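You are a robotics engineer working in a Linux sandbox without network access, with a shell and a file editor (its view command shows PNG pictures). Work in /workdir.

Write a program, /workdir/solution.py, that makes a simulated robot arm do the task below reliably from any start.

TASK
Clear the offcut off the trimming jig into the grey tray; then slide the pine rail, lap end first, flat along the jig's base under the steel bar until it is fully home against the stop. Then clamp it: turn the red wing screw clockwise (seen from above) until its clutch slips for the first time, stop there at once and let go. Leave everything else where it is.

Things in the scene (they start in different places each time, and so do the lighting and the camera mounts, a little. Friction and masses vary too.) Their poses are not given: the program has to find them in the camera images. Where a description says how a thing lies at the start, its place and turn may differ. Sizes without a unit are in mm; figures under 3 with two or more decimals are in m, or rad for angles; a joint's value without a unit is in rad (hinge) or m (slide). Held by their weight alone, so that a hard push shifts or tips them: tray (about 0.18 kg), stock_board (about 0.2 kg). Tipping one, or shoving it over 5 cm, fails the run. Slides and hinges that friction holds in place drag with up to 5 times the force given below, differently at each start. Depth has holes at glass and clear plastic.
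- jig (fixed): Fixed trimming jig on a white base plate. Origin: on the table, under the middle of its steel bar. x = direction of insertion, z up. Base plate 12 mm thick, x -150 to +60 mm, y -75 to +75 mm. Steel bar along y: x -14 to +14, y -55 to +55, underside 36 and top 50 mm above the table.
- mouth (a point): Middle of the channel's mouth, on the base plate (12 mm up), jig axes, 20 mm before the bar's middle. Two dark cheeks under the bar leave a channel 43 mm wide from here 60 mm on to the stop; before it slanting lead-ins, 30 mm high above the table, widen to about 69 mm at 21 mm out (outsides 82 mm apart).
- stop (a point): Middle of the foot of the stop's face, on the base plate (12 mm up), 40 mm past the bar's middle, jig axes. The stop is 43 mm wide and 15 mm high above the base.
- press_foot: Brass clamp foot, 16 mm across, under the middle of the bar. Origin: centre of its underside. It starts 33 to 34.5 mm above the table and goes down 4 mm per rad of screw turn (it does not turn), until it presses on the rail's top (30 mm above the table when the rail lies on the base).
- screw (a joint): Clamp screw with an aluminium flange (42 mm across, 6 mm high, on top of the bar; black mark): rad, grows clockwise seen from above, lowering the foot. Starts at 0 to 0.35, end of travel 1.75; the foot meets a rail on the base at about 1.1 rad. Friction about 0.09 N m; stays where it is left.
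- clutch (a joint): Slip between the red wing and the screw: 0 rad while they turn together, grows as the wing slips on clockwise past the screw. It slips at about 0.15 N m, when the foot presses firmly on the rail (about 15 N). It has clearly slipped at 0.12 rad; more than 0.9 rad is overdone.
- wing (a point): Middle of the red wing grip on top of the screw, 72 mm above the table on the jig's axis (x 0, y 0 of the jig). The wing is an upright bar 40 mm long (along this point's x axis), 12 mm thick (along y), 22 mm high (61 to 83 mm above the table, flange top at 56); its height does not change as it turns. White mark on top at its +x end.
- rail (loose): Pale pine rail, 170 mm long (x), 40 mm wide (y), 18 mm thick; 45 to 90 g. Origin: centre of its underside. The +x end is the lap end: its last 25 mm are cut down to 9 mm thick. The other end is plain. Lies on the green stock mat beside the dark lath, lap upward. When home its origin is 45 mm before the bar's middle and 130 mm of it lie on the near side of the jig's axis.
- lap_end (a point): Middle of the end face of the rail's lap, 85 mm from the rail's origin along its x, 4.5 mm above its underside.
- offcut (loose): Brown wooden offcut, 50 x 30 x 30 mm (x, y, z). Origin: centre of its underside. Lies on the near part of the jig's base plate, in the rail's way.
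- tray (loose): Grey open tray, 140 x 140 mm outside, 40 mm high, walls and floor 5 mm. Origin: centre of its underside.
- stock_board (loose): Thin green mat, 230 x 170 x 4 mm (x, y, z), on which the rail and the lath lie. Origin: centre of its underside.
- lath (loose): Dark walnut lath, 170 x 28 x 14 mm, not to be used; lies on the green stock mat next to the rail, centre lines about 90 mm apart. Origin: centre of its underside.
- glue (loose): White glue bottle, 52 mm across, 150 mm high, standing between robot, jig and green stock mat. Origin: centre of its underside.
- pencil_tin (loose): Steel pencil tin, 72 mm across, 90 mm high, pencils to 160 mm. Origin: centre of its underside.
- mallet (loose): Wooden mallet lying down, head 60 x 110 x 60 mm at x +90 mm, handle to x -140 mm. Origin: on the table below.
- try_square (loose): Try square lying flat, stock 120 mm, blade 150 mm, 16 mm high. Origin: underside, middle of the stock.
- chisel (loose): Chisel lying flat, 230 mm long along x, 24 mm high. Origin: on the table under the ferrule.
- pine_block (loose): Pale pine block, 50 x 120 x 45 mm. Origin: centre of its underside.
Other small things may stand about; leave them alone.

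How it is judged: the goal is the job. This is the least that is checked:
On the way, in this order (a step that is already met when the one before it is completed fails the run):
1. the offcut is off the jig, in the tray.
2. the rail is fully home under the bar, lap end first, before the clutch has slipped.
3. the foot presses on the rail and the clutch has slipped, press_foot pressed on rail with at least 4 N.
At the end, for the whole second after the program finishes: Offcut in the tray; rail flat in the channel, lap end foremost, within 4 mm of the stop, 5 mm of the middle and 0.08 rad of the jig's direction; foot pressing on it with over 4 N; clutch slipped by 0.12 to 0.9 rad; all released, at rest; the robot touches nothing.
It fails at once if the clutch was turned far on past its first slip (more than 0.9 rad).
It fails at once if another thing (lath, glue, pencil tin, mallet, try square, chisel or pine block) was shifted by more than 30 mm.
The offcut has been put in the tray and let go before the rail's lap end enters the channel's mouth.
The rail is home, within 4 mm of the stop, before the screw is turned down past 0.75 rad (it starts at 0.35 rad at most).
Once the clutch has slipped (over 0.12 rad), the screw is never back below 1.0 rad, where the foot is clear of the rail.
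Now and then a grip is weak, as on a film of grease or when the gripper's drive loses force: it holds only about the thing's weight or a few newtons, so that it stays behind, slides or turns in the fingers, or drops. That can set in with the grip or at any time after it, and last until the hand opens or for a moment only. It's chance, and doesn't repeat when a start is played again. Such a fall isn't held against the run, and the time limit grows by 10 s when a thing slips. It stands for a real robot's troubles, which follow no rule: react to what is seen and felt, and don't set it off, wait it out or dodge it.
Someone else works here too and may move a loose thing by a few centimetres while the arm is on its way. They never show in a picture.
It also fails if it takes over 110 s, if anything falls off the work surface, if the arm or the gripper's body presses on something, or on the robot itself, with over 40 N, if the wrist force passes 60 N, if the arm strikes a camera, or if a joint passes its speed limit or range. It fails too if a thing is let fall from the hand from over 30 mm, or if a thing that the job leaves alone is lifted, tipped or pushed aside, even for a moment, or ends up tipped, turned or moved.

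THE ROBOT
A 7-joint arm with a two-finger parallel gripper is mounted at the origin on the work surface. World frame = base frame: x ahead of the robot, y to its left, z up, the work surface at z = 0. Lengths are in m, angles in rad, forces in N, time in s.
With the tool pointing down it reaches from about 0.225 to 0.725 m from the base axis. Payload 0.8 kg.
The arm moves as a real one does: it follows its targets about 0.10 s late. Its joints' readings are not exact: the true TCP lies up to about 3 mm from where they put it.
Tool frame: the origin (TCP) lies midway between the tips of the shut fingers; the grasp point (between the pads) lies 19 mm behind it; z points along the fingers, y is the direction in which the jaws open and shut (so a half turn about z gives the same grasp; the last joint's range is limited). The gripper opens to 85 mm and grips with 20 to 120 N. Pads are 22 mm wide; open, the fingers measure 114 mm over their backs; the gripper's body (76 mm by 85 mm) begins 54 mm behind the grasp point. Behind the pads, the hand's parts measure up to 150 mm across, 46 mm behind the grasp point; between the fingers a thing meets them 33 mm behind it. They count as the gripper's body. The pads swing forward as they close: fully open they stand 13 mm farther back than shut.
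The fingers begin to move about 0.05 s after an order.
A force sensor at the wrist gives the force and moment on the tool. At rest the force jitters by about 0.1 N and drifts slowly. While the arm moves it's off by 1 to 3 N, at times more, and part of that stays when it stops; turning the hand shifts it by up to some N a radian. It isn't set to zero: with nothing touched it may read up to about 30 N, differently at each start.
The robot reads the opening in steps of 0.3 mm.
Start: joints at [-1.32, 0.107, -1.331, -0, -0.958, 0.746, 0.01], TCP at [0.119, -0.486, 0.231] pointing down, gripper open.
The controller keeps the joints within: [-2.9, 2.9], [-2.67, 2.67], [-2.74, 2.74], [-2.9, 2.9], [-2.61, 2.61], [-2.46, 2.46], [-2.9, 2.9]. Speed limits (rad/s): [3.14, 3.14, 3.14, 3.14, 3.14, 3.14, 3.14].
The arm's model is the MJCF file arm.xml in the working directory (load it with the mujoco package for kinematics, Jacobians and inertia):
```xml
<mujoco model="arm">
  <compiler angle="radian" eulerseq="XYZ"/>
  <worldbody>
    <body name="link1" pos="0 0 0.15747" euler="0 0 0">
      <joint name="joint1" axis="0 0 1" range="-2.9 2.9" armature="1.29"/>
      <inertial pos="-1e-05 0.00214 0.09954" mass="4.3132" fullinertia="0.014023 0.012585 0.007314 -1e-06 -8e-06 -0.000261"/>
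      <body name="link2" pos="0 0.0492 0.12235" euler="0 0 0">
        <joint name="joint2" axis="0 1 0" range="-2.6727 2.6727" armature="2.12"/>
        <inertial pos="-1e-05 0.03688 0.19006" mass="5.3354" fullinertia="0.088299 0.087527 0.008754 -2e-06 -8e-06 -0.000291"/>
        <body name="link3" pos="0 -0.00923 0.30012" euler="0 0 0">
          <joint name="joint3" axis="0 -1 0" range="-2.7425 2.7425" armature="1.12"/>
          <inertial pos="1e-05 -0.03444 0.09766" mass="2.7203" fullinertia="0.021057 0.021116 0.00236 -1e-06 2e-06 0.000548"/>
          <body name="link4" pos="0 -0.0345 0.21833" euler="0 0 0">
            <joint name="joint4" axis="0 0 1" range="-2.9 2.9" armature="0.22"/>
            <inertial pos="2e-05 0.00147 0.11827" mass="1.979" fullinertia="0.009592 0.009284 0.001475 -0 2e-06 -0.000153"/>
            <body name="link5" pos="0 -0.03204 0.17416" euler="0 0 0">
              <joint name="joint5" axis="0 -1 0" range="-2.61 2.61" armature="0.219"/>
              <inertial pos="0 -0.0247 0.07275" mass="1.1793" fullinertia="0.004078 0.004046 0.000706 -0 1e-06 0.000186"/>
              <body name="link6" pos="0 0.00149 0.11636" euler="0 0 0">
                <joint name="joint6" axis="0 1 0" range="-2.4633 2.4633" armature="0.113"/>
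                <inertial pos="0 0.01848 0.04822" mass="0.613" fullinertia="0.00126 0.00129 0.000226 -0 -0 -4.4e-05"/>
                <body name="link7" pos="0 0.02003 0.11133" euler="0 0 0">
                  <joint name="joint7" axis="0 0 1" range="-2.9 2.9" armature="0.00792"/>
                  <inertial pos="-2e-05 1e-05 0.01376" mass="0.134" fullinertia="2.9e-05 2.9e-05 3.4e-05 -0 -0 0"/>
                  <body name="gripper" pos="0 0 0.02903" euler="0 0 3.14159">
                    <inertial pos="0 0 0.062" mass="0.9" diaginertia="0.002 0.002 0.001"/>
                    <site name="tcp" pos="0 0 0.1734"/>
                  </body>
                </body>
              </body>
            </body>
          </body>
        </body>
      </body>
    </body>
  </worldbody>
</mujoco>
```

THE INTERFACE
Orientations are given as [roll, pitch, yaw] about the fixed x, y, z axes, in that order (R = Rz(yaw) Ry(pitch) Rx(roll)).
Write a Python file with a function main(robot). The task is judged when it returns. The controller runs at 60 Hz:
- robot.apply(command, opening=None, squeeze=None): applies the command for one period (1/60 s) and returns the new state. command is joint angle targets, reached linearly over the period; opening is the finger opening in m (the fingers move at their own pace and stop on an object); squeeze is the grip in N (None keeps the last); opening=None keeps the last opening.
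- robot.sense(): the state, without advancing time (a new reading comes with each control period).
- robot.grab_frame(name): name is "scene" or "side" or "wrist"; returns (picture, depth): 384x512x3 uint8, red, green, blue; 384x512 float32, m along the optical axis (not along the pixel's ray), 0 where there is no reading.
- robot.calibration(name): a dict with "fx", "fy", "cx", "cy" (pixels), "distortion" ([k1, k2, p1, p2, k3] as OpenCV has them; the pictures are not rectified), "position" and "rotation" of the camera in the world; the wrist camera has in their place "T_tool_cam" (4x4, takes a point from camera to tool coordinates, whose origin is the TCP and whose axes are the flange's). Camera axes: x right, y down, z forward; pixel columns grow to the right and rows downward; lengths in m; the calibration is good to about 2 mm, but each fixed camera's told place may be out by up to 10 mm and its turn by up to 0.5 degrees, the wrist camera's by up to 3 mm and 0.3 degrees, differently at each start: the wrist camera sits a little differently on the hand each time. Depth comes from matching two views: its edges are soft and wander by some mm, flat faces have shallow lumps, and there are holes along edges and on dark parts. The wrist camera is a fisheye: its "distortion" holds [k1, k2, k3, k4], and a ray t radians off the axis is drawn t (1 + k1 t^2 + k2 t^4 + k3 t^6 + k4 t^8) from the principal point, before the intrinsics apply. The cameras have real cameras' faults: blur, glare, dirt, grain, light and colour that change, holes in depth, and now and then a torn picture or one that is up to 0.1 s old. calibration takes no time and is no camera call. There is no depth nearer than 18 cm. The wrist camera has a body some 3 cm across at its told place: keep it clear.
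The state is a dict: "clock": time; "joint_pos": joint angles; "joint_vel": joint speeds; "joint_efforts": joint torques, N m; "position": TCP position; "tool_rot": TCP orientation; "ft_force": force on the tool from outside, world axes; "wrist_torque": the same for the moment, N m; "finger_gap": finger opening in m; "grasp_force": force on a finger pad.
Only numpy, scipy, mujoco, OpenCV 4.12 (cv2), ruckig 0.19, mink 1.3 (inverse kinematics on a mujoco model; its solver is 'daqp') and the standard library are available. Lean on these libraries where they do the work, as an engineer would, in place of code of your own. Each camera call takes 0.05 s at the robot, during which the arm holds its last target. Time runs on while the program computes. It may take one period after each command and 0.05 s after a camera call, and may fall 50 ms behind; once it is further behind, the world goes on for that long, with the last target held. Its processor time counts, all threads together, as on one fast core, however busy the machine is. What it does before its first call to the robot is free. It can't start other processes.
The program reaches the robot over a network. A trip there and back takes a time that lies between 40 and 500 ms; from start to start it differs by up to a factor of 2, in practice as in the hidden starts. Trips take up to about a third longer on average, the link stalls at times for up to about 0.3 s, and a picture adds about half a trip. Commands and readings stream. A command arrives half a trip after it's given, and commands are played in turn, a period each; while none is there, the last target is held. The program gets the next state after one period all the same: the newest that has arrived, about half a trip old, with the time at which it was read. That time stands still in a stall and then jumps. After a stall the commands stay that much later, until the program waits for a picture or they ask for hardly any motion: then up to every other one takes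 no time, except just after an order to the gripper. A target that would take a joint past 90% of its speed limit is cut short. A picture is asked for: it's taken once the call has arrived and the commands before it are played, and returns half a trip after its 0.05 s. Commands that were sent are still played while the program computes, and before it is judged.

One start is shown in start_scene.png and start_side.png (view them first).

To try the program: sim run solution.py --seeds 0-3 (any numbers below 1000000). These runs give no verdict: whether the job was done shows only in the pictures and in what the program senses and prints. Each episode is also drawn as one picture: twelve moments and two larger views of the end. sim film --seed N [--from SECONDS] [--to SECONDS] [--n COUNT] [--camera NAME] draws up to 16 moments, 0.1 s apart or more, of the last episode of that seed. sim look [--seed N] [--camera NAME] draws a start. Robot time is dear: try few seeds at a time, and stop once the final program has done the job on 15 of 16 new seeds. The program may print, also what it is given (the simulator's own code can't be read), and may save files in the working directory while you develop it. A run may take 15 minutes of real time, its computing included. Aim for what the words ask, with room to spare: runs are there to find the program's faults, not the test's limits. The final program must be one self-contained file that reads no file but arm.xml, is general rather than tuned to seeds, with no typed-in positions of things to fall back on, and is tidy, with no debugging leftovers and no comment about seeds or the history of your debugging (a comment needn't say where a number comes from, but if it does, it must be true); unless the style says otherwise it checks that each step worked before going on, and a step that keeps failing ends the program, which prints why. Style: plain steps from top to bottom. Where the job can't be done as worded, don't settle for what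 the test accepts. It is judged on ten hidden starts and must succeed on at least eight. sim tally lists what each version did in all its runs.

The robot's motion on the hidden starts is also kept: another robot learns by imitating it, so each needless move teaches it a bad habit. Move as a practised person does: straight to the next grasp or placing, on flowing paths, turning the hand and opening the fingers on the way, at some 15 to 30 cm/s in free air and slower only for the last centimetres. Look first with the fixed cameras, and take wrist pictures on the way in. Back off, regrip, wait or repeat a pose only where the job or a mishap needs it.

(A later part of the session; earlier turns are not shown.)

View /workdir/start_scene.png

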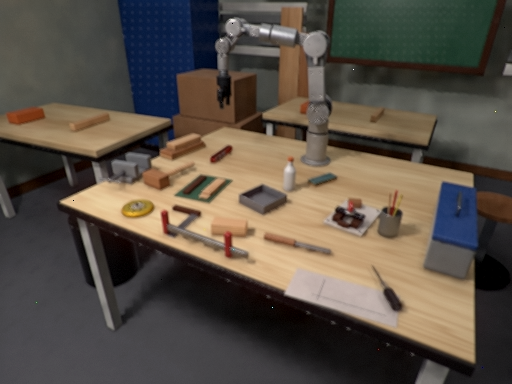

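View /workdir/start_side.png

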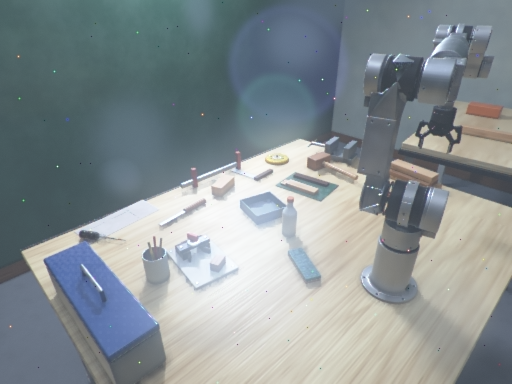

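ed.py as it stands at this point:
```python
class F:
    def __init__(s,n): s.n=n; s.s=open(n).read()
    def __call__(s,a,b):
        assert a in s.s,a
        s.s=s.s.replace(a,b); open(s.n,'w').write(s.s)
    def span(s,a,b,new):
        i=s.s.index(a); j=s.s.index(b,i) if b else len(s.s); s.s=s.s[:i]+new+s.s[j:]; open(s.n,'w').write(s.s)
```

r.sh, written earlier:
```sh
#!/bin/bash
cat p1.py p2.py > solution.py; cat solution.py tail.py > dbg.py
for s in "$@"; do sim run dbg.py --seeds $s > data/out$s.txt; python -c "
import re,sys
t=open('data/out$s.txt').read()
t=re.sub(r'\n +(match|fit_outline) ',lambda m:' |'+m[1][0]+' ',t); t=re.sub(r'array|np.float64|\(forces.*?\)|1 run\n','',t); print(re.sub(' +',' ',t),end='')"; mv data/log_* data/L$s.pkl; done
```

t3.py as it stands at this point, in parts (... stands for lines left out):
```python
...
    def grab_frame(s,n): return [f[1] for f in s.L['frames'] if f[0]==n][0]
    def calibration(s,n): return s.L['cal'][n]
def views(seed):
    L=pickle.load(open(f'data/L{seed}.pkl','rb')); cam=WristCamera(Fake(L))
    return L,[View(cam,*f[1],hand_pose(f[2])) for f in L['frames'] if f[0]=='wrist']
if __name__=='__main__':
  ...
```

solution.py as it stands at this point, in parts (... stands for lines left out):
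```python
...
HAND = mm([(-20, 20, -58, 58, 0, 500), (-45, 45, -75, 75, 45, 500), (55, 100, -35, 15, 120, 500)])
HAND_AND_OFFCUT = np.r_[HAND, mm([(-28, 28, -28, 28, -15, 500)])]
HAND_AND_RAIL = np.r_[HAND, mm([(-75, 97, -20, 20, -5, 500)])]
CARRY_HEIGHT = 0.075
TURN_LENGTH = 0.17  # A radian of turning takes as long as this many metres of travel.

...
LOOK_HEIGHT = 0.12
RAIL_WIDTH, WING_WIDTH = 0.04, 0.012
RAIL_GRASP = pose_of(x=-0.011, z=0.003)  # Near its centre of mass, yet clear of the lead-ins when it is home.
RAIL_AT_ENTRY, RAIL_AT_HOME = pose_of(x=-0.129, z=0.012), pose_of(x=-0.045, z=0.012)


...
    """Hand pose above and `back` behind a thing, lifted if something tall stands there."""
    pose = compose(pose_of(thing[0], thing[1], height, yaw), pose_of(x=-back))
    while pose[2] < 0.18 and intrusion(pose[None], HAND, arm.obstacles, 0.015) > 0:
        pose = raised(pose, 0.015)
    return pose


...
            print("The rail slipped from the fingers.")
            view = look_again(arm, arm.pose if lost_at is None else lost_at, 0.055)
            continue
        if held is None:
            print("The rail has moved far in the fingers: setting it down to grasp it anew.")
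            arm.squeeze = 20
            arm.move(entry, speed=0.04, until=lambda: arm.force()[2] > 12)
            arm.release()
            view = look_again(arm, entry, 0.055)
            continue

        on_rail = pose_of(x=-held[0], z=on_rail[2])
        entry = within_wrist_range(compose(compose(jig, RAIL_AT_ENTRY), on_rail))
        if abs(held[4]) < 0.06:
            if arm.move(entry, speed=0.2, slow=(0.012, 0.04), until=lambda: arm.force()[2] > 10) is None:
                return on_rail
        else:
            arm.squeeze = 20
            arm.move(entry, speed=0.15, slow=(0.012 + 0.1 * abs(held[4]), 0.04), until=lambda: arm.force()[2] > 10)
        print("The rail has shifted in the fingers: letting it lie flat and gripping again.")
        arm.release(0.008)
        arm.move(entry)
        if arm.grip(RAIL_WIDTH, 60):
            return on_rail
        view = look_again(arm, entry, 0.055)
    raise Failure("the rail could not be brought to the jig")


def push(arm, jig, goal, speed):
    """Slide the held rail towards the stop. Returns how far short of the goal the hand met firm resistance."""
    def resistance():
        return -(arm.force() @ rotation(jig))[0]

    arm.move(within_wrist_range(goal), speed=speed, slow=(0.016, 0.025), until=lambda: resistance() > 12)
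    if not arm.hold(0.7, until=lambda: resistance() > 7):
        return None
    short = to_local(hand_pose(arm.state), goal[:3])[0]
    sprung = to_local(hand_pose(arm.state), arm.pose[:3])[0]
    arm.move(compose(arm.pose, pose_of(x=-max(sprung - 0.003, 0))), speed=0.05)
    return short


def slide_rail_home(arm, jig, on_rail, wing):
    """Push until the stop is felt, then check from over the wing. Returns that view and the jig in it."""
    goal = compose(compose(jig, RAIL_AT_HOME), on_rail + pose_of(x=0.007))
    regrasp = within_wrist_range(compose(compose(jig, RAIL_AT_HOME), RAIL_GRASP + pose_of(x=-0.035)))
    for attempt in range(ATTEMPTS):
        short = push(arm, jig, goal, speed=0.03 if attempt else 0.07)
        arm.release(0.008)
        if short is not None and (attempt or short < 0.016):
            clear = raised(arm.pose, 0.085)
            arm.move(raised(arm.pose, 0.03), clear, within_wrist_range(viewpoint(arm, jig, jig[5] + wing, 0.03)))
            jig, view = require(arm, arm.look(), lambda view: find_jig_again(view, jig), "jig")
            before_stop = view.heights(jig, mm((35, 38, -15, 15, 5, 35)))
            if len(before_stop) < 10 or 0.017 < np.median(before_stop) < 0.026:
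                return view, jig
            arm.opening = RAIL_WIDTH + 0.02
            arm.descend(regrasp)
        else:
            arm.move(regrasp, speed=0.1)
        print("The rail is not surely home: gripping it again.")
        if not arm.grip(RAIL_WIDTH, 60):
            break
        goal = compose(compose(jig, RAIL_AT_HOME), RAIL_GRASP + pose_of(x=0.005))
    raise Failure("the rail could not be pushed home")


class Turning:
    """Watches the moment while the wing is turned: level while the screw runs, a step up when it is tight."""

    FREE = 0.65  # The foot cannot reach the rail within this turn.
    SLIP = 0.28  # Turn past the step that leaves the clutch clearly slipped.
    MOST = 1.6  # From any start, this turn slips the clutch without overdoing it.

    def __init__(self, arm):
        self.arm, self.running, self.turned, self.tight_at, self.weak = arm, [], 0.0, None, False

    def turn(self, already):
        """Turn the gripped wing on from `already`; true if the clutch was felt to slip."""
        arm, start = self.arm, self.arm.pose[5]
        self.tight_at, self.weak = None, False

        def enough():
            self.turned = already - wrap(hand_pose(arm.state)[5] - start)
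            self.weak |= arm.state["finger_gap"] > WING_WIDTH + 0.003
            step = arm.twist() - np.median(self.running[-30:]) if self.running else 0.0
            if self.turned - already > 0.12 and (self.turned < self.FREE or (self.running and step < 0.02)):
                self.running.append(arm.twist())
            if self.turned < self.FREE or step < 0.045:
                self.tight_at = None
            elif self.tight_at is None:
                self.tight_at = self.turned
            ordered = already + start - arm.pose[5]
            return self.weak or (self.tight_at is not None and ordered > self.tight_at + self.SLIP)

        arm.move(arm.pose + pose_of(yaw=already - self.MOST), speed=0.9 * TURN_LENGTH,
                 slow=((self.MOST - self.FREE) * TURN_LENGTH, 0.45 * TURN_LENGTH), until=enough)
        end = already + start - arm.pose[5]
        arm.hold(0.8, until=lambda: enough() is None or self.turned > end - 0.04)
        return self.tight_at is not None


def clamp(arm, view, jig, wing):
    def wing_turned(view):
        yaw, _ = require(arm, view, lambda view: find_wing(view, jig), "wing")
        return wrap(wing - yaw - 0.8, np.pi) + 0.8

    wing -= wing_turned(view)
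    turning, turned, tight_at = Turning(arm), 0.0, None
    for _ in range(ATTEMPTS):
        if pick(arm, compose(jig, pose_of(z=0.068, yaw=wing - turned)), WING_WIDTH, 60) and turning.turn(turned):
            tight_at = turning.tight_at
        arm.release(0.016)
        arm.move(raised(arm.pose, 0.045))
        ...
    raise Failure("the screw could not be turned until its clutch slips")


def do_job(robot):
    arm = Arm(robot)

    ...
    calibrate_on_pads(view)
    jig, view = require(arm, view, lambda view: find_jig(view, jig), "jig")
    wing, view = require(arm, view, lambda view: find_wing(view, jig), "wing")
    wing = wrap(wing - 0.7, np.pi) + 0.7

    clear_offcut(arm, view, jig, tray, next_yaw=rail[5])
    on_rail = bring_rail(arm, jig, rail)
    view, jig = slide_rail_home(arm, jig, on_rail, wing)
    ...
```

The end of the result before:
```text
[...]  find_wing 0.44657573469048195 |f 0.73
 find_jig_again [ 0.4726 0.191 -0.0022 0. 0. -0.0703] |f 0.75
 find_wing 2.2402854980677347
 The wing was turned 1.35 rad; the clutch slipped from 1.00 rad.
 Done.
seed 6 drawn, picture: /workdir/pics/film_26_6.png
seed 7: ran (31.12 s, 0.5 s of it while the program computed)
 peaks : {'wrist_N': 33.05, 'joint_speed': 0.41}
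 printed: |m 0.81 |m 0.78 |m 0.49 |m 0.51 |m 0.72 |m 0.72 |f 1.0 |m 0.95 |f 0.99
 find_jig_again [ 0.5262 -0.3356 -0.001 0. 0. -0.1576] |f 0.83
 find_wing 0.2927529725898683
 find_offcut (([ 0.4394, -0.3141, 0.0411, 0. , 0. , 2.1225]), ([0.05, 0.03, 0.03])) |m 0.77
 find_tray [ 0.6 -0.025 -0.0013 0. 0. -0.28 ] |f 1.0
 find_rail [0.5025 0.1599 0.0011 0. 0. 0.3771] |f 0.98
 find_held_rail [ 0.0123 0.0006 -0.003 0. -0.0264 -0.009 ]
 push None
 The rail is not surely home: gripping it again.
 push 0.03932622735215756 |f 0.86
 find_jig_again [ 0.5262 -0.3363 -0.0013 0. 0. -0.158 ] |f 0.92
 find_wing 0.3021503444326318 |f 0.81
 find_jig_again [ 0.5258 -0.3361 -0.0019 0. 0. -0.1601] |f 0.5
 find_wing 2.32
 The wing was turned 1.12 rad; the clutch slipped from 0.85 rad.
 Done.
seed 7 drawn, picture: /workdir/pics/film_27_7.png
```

```bash
cd /workdir; python pl.py 5 9 40; python pl.py 6 9 40; python pl.py 7 9 40; cat > t6.py <<'E'
from t3 import *
import sys
def overlay(v,img,outline,pose,k=3):
    p,_=v.outline_points(outline,pose); uv=v.project(to_world(pose,p))
    im=cv2.resize(img[...,::-1],None,fx=k,fy=k,interpolation=cv2.INTER_CUBIC)
    for u in uv: cv2.circle(im,tuple(((u+.5)*k).astype(int)),1,(255,0,0),-1)
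    return im
ims=[]
for seed in sys.argv[1:]:
    L,V=views(seed); calibrate_on_pads(V[0]); v=V[3]; v.unproject(); img=[f[1][0] for f in L['frames'] if f[0]=='wrist'][3]
    h=find_held_rail(v,pose_of(.011,0,-.003)); print(seed,h)
    ims.append(overlay(v,img,HELD_RAIL_OUTLINE,compose(v.hand,h))[70*3:330*3,185*3:300*3])
cv2.imwrite('o0.png',np.hstack(ims))
E
python t6.py 1 3 5 6 7
```

View /workdir/o0.png

View /workdir/pl7.png

View /workdir/pl6.png

View /workdir/pl5.png

```text
1 [ 0.0109 -0.0001 -0.003  -0.     -0.0175 -0.0021]
3 [ 0.0111 -0.0002 -0.003   0.     -0.0301  0.0001]
5 [ 0.0109 -0.0003 -0.003   0.      0.0779  0.0044]
6 [ 0.0123  0.0001 -0.003  -0.     -0.0792 -0.0038]
7 [ 0.0123  0.0006 -0.003   0.     -0.0264 -0.009 ]
```

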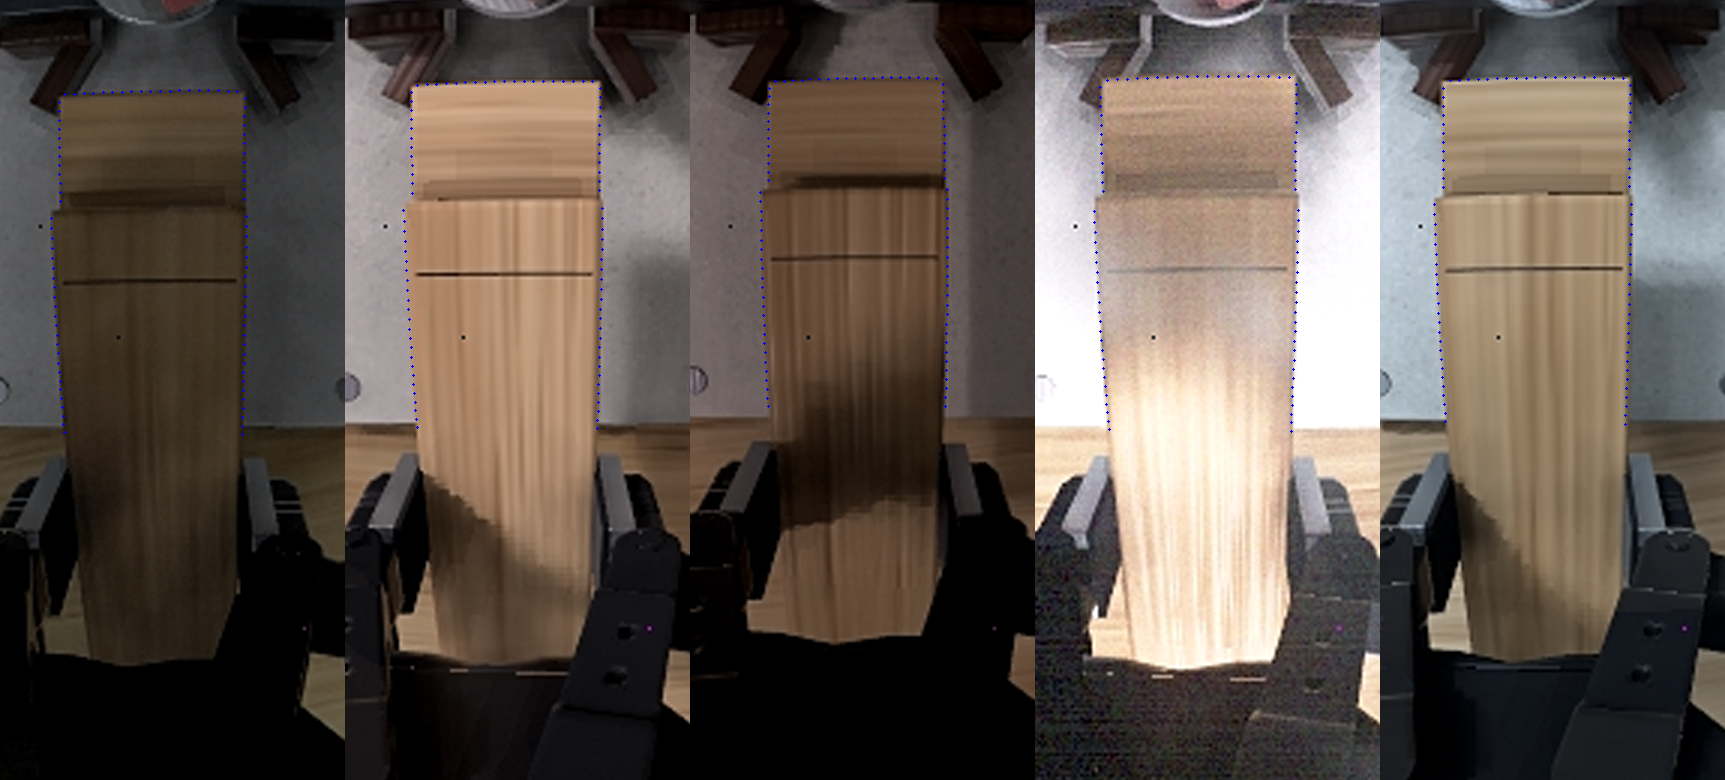

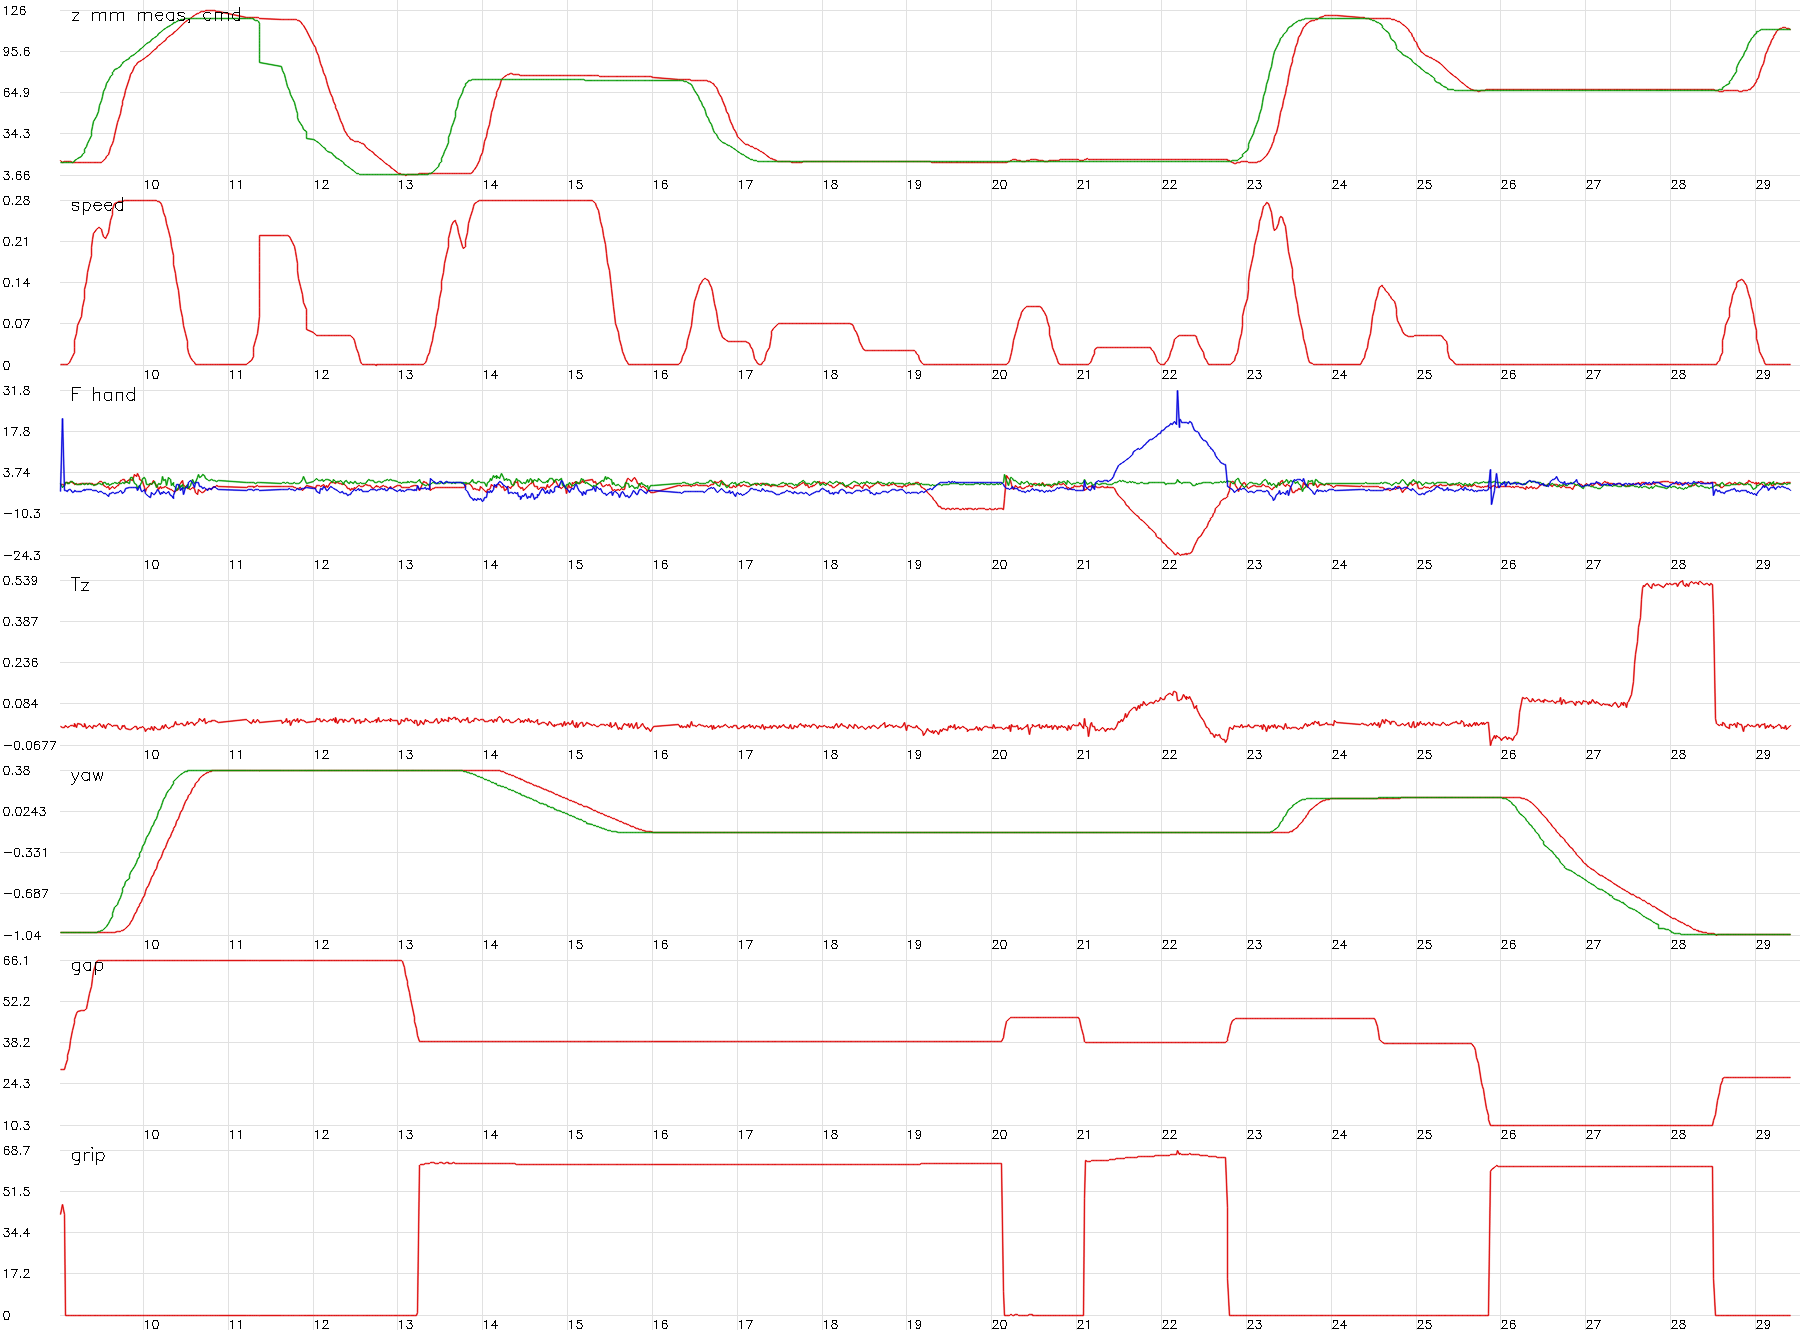

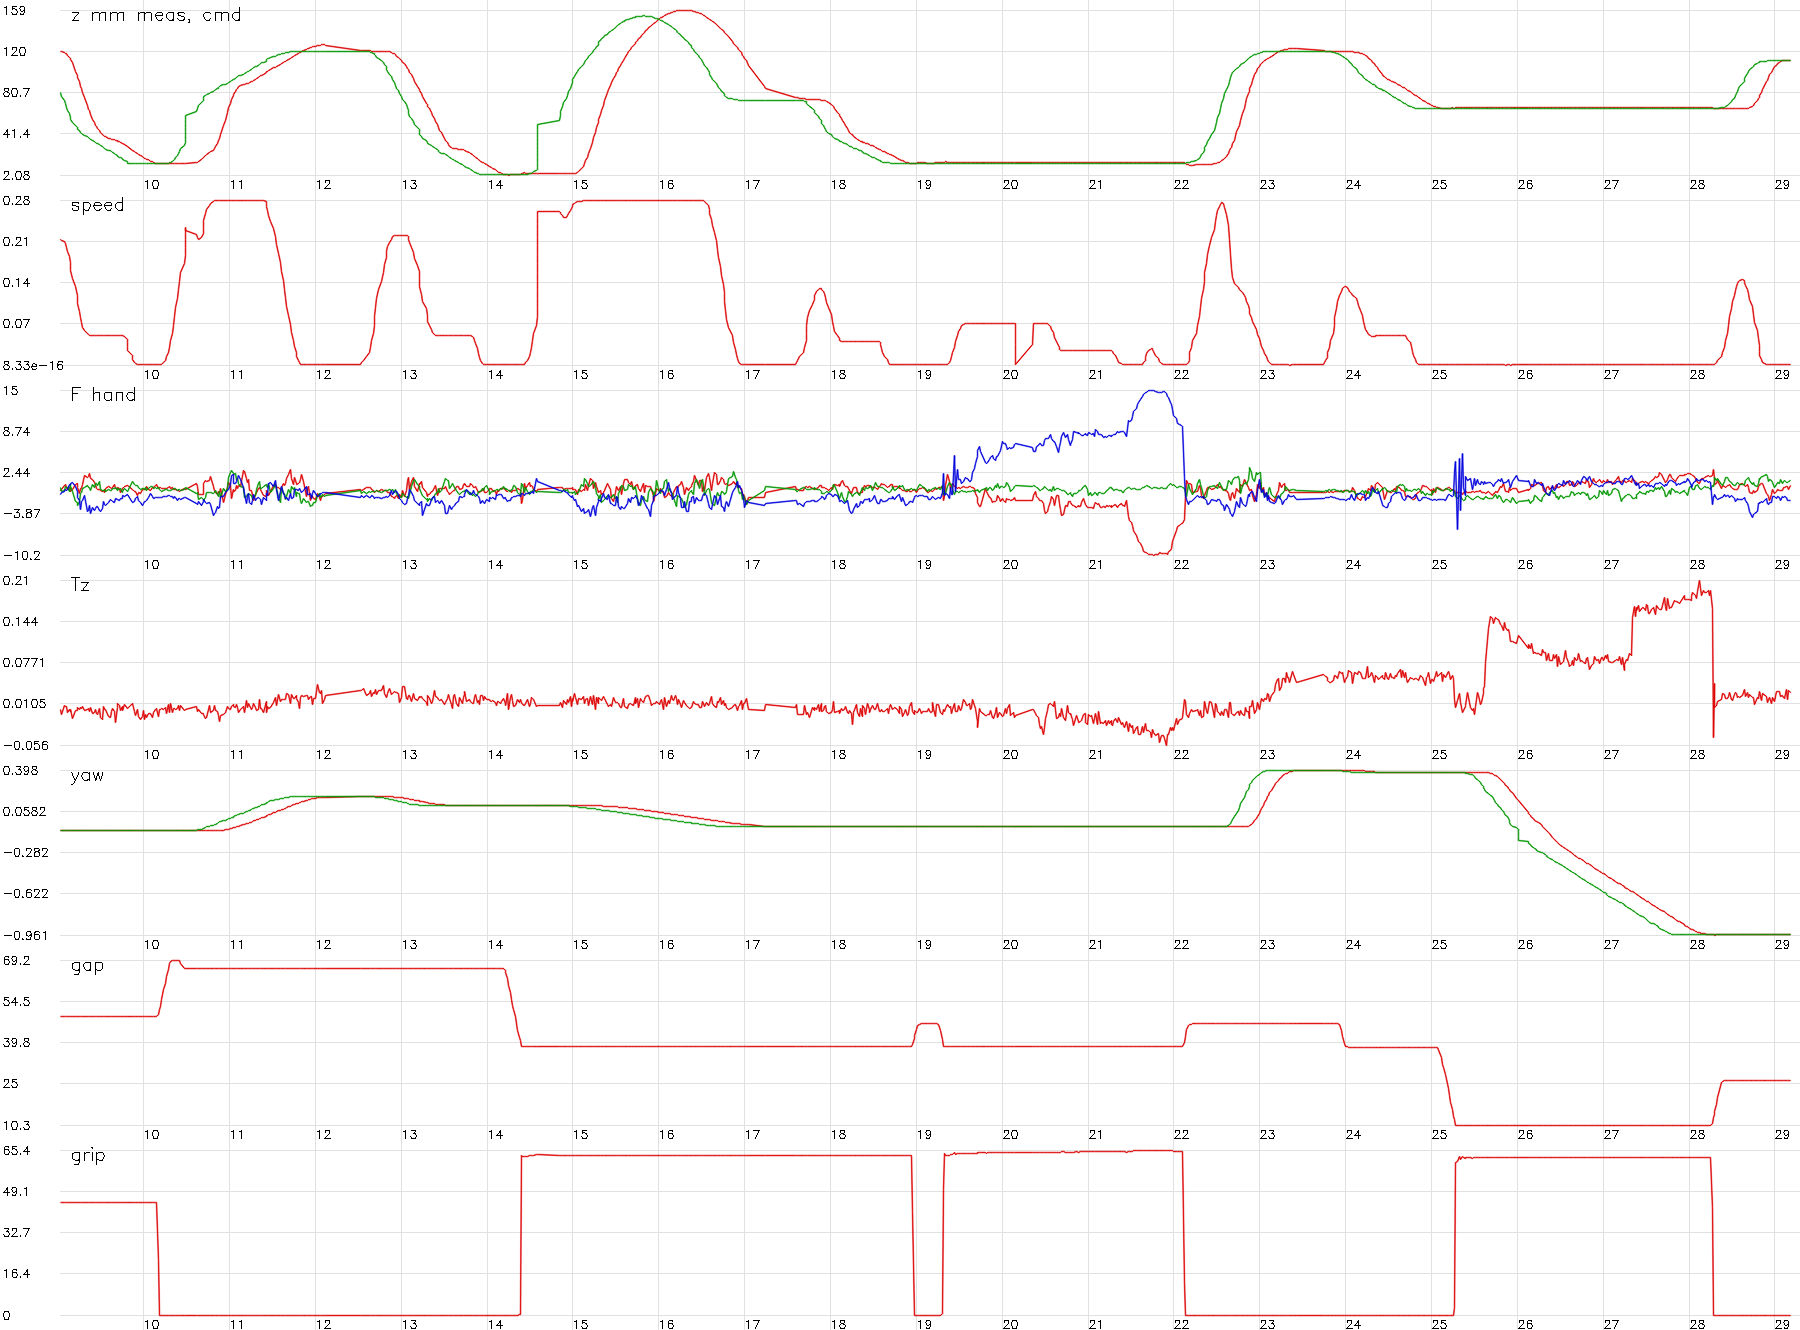

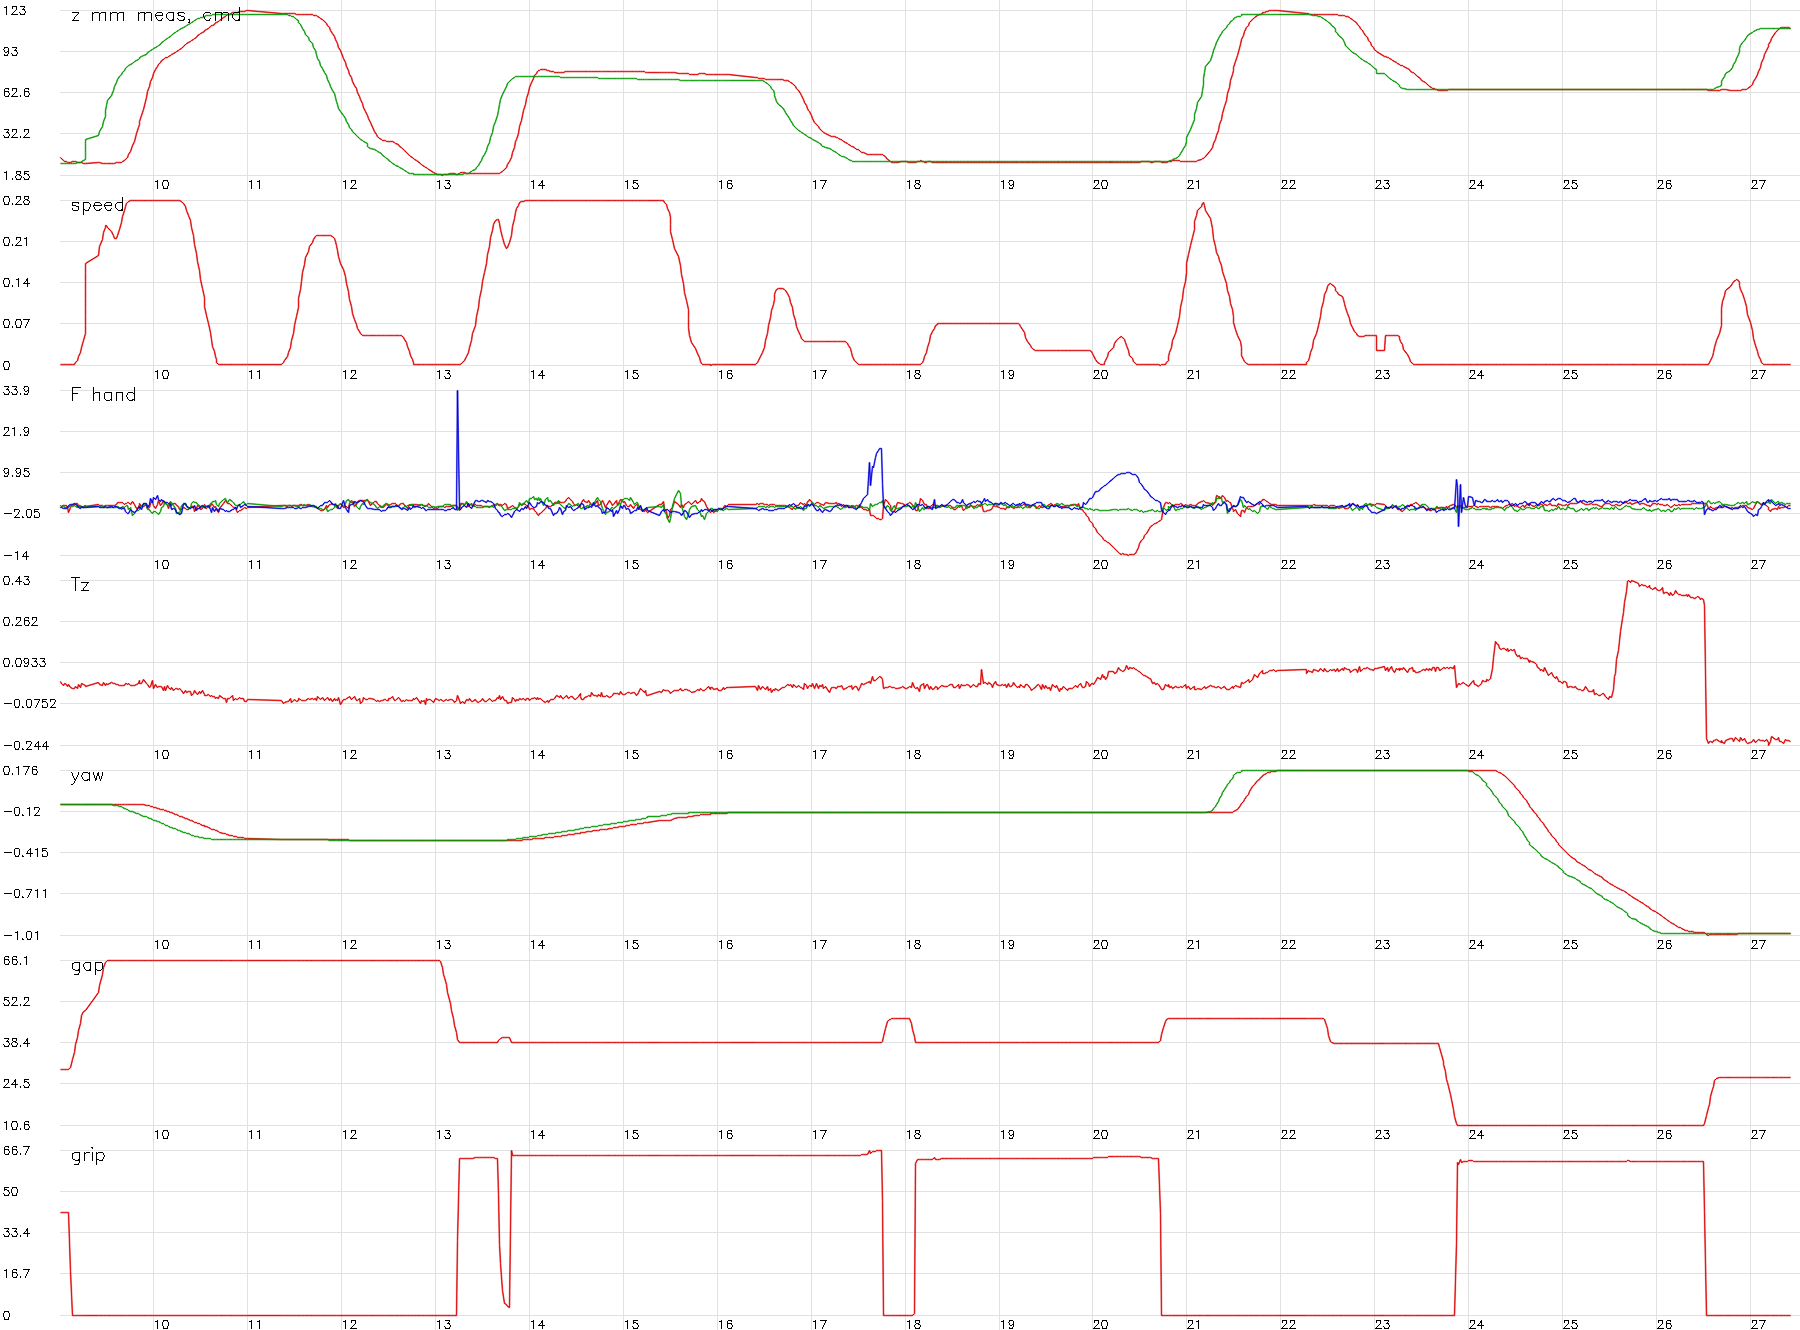

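```bash
cd /workdir; python - <<'E'
from ed import F
q=F('p2.py')
q.span("        if held is None:\n            print(\"The rail has moved far","def do_job",'''        if held is None:
            print("The rail has moved far in the fingers: setting it down to grasp it anew.")
            arm.move(within_wrist_range(entry), speed=0.03, until=lambda: arm.force()[2] > 15)
            arm.release()
            view = look_again(arm, entry, 0.055)
            continue

        # Lay it on the base. A rail that has sagged in the fingers touches early and is gripped again there.
        on_rail, sag = pose_of(x=-held[0], z=on_rail[2]), max(held[4], 0)
        entry = within_wrist_range(compose(compose(jig, RAIL_AT_ENTRY), on_rail))
        early = arm.move(entry, speed=0.2, slow=(0.012 + 0.1 * sag, 0.04), until=lambda: arm.force()[2] > 12)
        if early is None and -0.15 < held[4] < 0.05:
            return on_rail
        print("The rail has shifted in the fingers: letting it lie flat and gripping it again.")
        arm.release(0.008)
        arm.move(entry)
        if arm.grip(RAIL_WIDTH, 60):
            return on_rail
        view = look_again(arm, entry, 0.055)
    raise Failure("the rail could not be brought to the jig")


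def push(arm, jig, goal, speed):
    """Slide the held rail along the base towards the goal; true if it met firm resistance."""
    def resistance():
        return -(arm.force() @ rotation(jig))[0]

    arm.move(within_wrist_range(goal), speed=speed, slow=(0.016, 0.022), until=lambda: resistance() > 10)
    firm = arm.hold(0.6, until=lambda: resistance() > 5)
    sprung = to_local(hand_pose(arm.state), arm.pose[:3])[0]
    if sprung > 0.008:  # Take the load off, or the hand would jump forward as it lets go.
        arm.move(arm.pose - 0.5 * pose_of(*(arm.pose - hand_pose(arm.state))[:2]), speed=0.05)
    return firm


def slide_rail_home(arm, jig, on_rail, wing):
    """Push the rail to the stop and check it from over the wing. Returns that view and the jig in it."""
    goal = compose(compose(jig, RAIL_AT_HOME), on_rail + pose_of(x=0.007))
    for attempt in range(ATTEMPTS):
        firm = push(arm, jig, goal, speed=0.022 if attempt else 0.08)
        arm.release(0.008)
        arm.move(raised(arm.pose, 0.04), raised(arm.pose, 0.08), viewpoint(arm, jig, jig[5] + wing, 0.03))
        jig, view = require(arm, arm.look(), lambda view: find_jig_again(view, jig), "jig")
        before_stop = view.heights(jig, mm((35, 38, -17, 17, 5, 35)))
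        if 0.017 < np.median(before_stop) < 0.026 if len(before_stop) > 10 else firm:
            return view, jig
        print("The rail's lap is not at the stop: gripping the rail again.")
        home = compose(jig, RAIL_AT_HOME)
        if not pick(arm, compose(home, RAIL_GRASP + pose_of(x=-0.04)), RAIL_WIDTH, 60):
            break
        goal = compose(home, RAIL_GRASP + pose_of(x=0.005))
    raise Failure("the rail could not be pushed home")


def moment_step(record):
    """How far the newest moment stands above the trend of those a little earlier in the turn."""
    angles, moments = np.array(record).T
    earlier = (angles > max(angles[0] + 0.12, angles[-1] - 0.4)) & (angles < angles[-1] - 0.07)
    if earlier.sum() < 8 or np.ptp(angles[earlier]) < 0.08:
        return 0.0
    return moments[-1] - np.polyval(np.polyfit(angles[earlier], moments[earlier], 1), angles[-1])


def turn_wing(arm, turned, tight_at):
    """Turn the gripped wing on until just past the step in the moment where the screw gets tight and slips.

    Angles count clockwise from the wing's first direction. Returns the step's angle, if it has been felt.
    """
    zero, record = arm.pose[5] + turned, []

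    def enough():
        nonlocal tight_at
        if not arm.holds(WING_WIDTH) or arm.state["grasp_force"] < 0.5 * arm.squeeze:
            return True
        record.append((wrap(zero - hand_pose(arm.state)[5]), arm.twist()))
        if tight_at is None and record[-1][0] > FREE_TURN and moment_step(record) > 0.04:
            tight_at = record[-1][0]
        return tight_at is not None and zero - arm.pose[5] > tight_at + SLIP_TURN

    arm.move(np.r_[arm.pose[:5], zero - FULL_TURN], speed=0.9 * TURN_LENGTH,
             slow=((FULL_TURN - FREE_TURN) * TURN_LENGTH, 0.5 * TURN_LENGTH), until=enough)
    arm.hold(0.1)
    return tight_at


def clamp(arm, view, jig, wing):
    def wing_turned(view):
        yaw, _ = require(arm, view, lambda view: find_wing(view, jig), "wing")
        return wrap(wing - yaw - 0.8, np.pi) + 0.8

    wing -= wing_turned(view)
    turned, tight_at = 0.0, None
    for _ in range(ATTEMPTS):
        if pick(arm, compose(jig, pose_of(z=0.068, yaw=wing - turned)), WING_WIDTH, 60):
            tight_at = turn_wing(arm, turned, tight_at)
        arm.release(0.016)
        arm.move(raised(arm.pose, 0.045))
        jig, view = require(arm, arm.look(), lambda view: find_jig_again(view, jig), "jig")
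        turned = wing_turned(view)
        if tight_at is not None and turned > tight_at + 0.2:
            print(f"The screw got tight after {tight_at:.2f} rad; the wing was let go at {turned:.2f} rad.")
            return
        if turned > FULL_TURN - 0.15:
            raise Failure(f"the wing was turned {turned:.2f} rad, but its clutch was not felt to slip")
        print("The wing has not turned far enough: gripping it again.")
    raise Failure("the screw could not be turned until its clutch slips")


''')
q("RAIL_AT_ENTRY, RAIL_AT_HOME =","""FREE_TURN = 0.65  # The foot cannot reach the rail within this turn of the wing.
SLIP_TURN = 0.33  # Turn past the tight point that leaves the clutch clearly slipped.
FULL_TURN = 1.6  # From any start, the clutch slips before this turn and is not yet overdone.
RAIL_AT_ENTRY, RAIL_AT_HOME =""")
q("        pose = raised(pose, 0.015)\n    return pose","        pose = raised(pose, 0.015)\n    return within_wrist_range(pose)")
q("    wing = wrap(wing - 0.7, np.pi) + 0.7\n","    wing = wrap(wing - 0.7, np.pi) + 0.7\n    arm.obstacles = np.r_[arm.obstacles, to_world(jig, JIG_COLUMNS)]\n")
q("CARRY_HEIGHT = ","JIG_COLUMNS = mm([(0, -45, 53), (0, 45, 53), (0, -12, 83), (0, 12, 83), (-12, 0, 83), (12, 0, 83)])\nCARRY_HEIGHT = ")
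E
cat p1.py p2.py > solution.py
cat > t7.py <<'E'
from solution import *
import pickle,sys
for seed in sys.argv[1:]:
    L=pickle.load(open(f'data/L{seed}.pkl','rb')); S=[s[3] for s in L['steps']]
    k=[i for i,s in enumerate(S) if s['finger_gap']<.019 and s['grasp_force']>25 and .05<s['position'][2]<.075]
    rec=[]; out=[]; y0=S[k[0]]['tool_rot'][2]
    for i in k:
        rec.append((y0-S[i]['tool_rot'][2],np.mean([s['wrist_torque'][2] for s in S[i-3:i+1]]))); out.append((rec[-1][0],moment_step(rec)))
    o=np.array(out); hit=o[(o[:,1]>.04)&(o[:,0]>.65),0][0]
    print(seed,'tight %.2f'%hit,'max before %.3f'%o[(o[:,0]>.6)&(o[:,0]<hit-.05),1].max(),'peak %.3f'%o[:,1].max(),'end %.2f'%(o[-1,0]-hit))
E
python t7.py 0 1 2 3 4 5 6 7; ./r.sh 8 9 10 11 12 13
```

```text
0 tight 0.88 max before 0.003 peak 0.185 end 0.62
1 tight 0.99 max before 0.006 peak 0.604 end 0.33
2 tight 1.11 max before 0.016 peak 0.176 end 0.38
3 tight 1.21 max before 0.011 peak 0.122 end 0.34
4 tight 1.09 max before 0.010 peak 0.317 end 0.33
5 tight 0.83 max before 0.009 peak 0.493 end 0.33
6 tight 0.99 max before 0.015 peak 0.084 end 0.34
7 tight 0.85 max before 0.006 peak 0.444 end 0.32
seed 8: ran (29.91 s, 0.43 s of it while the program computed)
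 peaks : {'wrist_N': 19.0, 'joint_speed': 0.5}; upsets: ['tray was moved 16 mm at 7.9 s']
 printed: |m 0.89 |m 0.85 |m 0.6 |m 0.6 |m 0.49 |m 0.51 |f 1.0 |m 0.95 |f 0.98
 find_jig_again [ 0.5492 0.1964 -0.0019 0. 0. 0.177 ] |f 1.0
 find_wing 0.5018809787163757
 find_offcut (([0.4639, 0.1763, 0.0401, 0. , 0. , 2.6516]), ([0.05, 0.03, 0.03])) |m 0.77
 find_tray [ 0.62 -0.095 -0.0018 0. 0. -0.28 ] |f 1.0
 find_rail [ 0.4734 -0.3362 0.0023 0. 0. -0.3404] |f 0.9
 find_held_rail [ 0.0108 0.0001 -0.003 0. -0.0271 -0.0022]
 push True |f 0.86
 find_jig_again [ 0.549 0.1965 -0.0023 0. 0. 0.1763] |f 0.92
 find_wing 0.5108597407711181 |f 0.74
 find_jig_again [ 0.5483 0.1955 -0.002 0. 0. 0.1735] |f 0.71
 find_wing 2.307661511609189
 The screw got tight after 1.05 rad; the wing was let go at 1.34 rad.
 Done.
seed 8 drawn, picture: /workdir/pics/film_28_8.png
seed 9: ran (28.38 s, 0.47 s of it while the program computed)
 peaks : {'wrist_N': 16.0, 'joint_speed': 0.41}; upsets: ['tray was moved 22 mm at 6.5 s']
 printed: |m 0.86 |m 0.81 |m 0.57 |m 0.58 |m 0.67 |m 0.63 |f 1.0 |m 0.95 |f 0.95
 find_jig_again [ 0.5824 -0.2291 -0.0013 0. 0. 0.1679] |f 0.79
 find_wing 0.3917402151101496
 find_offcut (([ 0.4916, -0.2562, 0.0406, 0. , 0. , 3.0309]), ([0.05, 0.03, 0.03])) |m 0.77
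 find_tray [ 0.62 0.02 -0.0017 0. 0. 0.24 ] |f 1.0
 find_rail [0.5905 0.2919 0.0024 0. 0. 0.2183] |f 0.99
 find_held_rail [ 0.0105 0. -0.003 -0. -0.0358 -0.0022]
 push True |f 0.79
 find_jig_again [ 0.5823 -0.2289 -0.0016 0. 0. 0.1691] |f 0.79
 find_wing 0.39103128356734795 |f 0.63
 find_jig_again [ 0.5835 -0.2302 0.0003 0. 0. 0.1676] |f 0.67
 find_wing 2.29092766746611
 The screw got tight after 0.93 rad; the wing was let go at 1.24 rad.
 Done.
seed 9 drawn, picture: /workdir/pics/film_29_9.png
seed 10: ran (26.95 s, 0.36 s of it while the program computed)
 peaks : {'wrist_N': 9.11, 'joint_speed': 0.38}
 printed: |m 0.89 |m 0.84 |m 0.58 |m 0.59 |m 0.75 |m 0.74 |f 1.0 |m 0.95 |f 0.94
 find_jig_again [ 0.5736 -0.2604 -0.0015 0. 0. -0.0817] |f 0.75
 find_wing 0.3496592678546092
 find_offcut (([ 0.4672, -0.2414, 0.0405, 0. , 0. , 2.5536]), ([0.05, 0.03, 0.03])) |m 0.79
 find_tray [ 0.605 -0.025 -0.0021 0. 0. 0.24 ] |f 1.0
 find_rail [0.5121 0.178 0.0011 0. 0. 0.0118] |f 1.0
 find_held_rail [ 0.0121 -0.0001 -0.003 -0. -0.045 -0.0009]
 push True |f 0.85
 find_jig_again [ 0.5732 -0.2612 -0.0017 0. 0. -0.0811] |f 0.96
 find_wing 0.346569545542753 |f 0.71
 find_jig_again [ 0.5727 -0.2611 -0.0026 0. 0. -0.0845] |f 0.96
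 find_wing 2.276850093335836
 The screw got tight after 0.88 rad; the wing was let go at 1.21 rad.
 Done.
seed 10 drawn, picture: /workdir/pics/film_30_10.png
seed 11: ran (33.87 s, 0.4 s of it while the program computed)
 peaks : {'wrist_N': 7.76, 'joint_speed': 0.39}
 printed: |m 0.88 |m 0.85 |m 0.43 |m 0.39 |m 0.43 |m 0.41 |f 1.0 |m 0.95 |f 0.93
 find_jig_again [ 0.5039 0.1562 -0.0012 0. 0. -0.2764] |f 0.88
 find_wing 0.24527932277753411
 find_offcut (([0.4146, 0.1834, 0.0407, 0. , 0. , 0.1107]), ([0.05, 0.03, 0.03])) |m 0.71
 find_tray [ 0.52 -0.115 -0.0029 0. 0. -0.15 ] |f 1.0
 find_rail [ 0.4539 -0.2915 0.0013 0. 0. -0.5606]
 The rail slipped from the fingers. |f 1.0
 find_rail [ 0.4523 -0.2906 0.0021 0. 0. -0.5609] |f 0.96
 find_held_rail [ 0.0106 0.0001 -0.003 -0. -0.0213 -0.0019]
 push False |f 0.83
 find_jig_again [ 0.5023 0.156 -0.0025 0. 0. -0.2781] |f 1.0
 find_wing 0.245656192111593 |f 0.75
 find_jig_again [ 0.5017 0.1553 -0.0019 0. 0. -0.2798] |f 0.54
 find_wing 2.289239119560331
 The screw got tight after 0.79 rad; the wing was let go at 1.10 rad.
 Done.
seed 11 drawn, picture: /workdir/pics/film_31_11.png
seed 12: ran (29.13 s, 0.33 s of it while the program computed)
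 peaks : {'wrist_N': 9.18, 'joint_speed': 0.45}
 printed: |m 0.85 |m 0.82 |m 0.51 |m 0.63 |m 0.78 |m 0.81 |f 1.0 |m 0.95 |f 0.97
 find_jig_again [ 0.5615 -0.27 -0.0029 0. 0. -0.1914] |f 0.79
 find_wing 0.4437917347274728
 find_offcut (([ 0.4714, -0.2682, 0.0393, 0. , 0. , 3.1416]), ([0.05, 0.03, 0.03])) |m 0.75
 find_tray [ 0.645 0.025 -0.004 0. 0. -0.28 ] |f 0.99
 find_rail [ 0.5547 0.2314 -0.0012 0. 0. -0.3306] |f 0.91
 find_held_rail [ 0.0124 -0.0001 -0.003 0. -0.0877 -0.0002]
 push True |f 0.83
 find_jig_again [ 0.56 -0.2703 -0.0036 0. 0. -0.1903] |f 0.83
 find_wing 0.4161869697114334 |f 0.72
 find_jig_again [ 0.5599 -0.2707 -0.0039 0. 0. -0.1897] |f 0.71
 find_wing 2.2721934355702964
 The screw got tight after 0.96 rad; the wing was let go at 1.29 rad.
 Done.
seed 12 drawn, picture: /workdir/pics/film_32_12.png
seed 13: ran (34.31 s, 0.32 s of it while the program computed)
 peaks : {'wrist_N': 18.55, 'joint_speed': 0.33}; upsets: ['tray was moved 32 mm at 6.3 s']
 printed: |m 0.86 |m 0.83 |m 0.6 |m 0.62 |m 0.8 |m 0.81 |f 0.94 |m 0.94 |f 0.87
 find_jig_again [ 0.5446 -0.2274 -0.0015 0. 0. -0.1401] |f 0.83
 find_wing 0.2718445477506695
 find_offcut (([ 0.4369, -0.1934, 0.0403, 0. , 0. , 2.7092]), ([0.05, 0.03, 0.03])) |m 0.74
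 find_tray [ 0.625 0. -0.0014 0. 0. 0.11 ] |f 1.0
 find_rail [ 0.5943 0.2258 0.0023 0. 0. -0.4123]
 The rail slipped from the fingers. |f 1.0
 find_rail [ 0.5915 0.2244 0.0027 0. 0. -0.4128] |f 0.98
 find_held_rail [ 0.0104 0. -0.003 -0. -0.0396 -0.0034]
 push True |f 0.84
 find_jig_again [ 0.5442 -0.2277 -0.0019 0. 0. -0.1397] |f 0.83
 find_wing 0.28405306693516597 |f 0.66
 find_jig_again [ 0.543 -0.2282 -0.002 0. 0. -0.141 ] |f 0.88
 find_wing 2.290411692326918
 The screw got tight after 0.83 rad; the wing was let go at 1.14 rad.
 Done.
seed 13 drawn, picture: /workdir/pics/film_33_13.png
```

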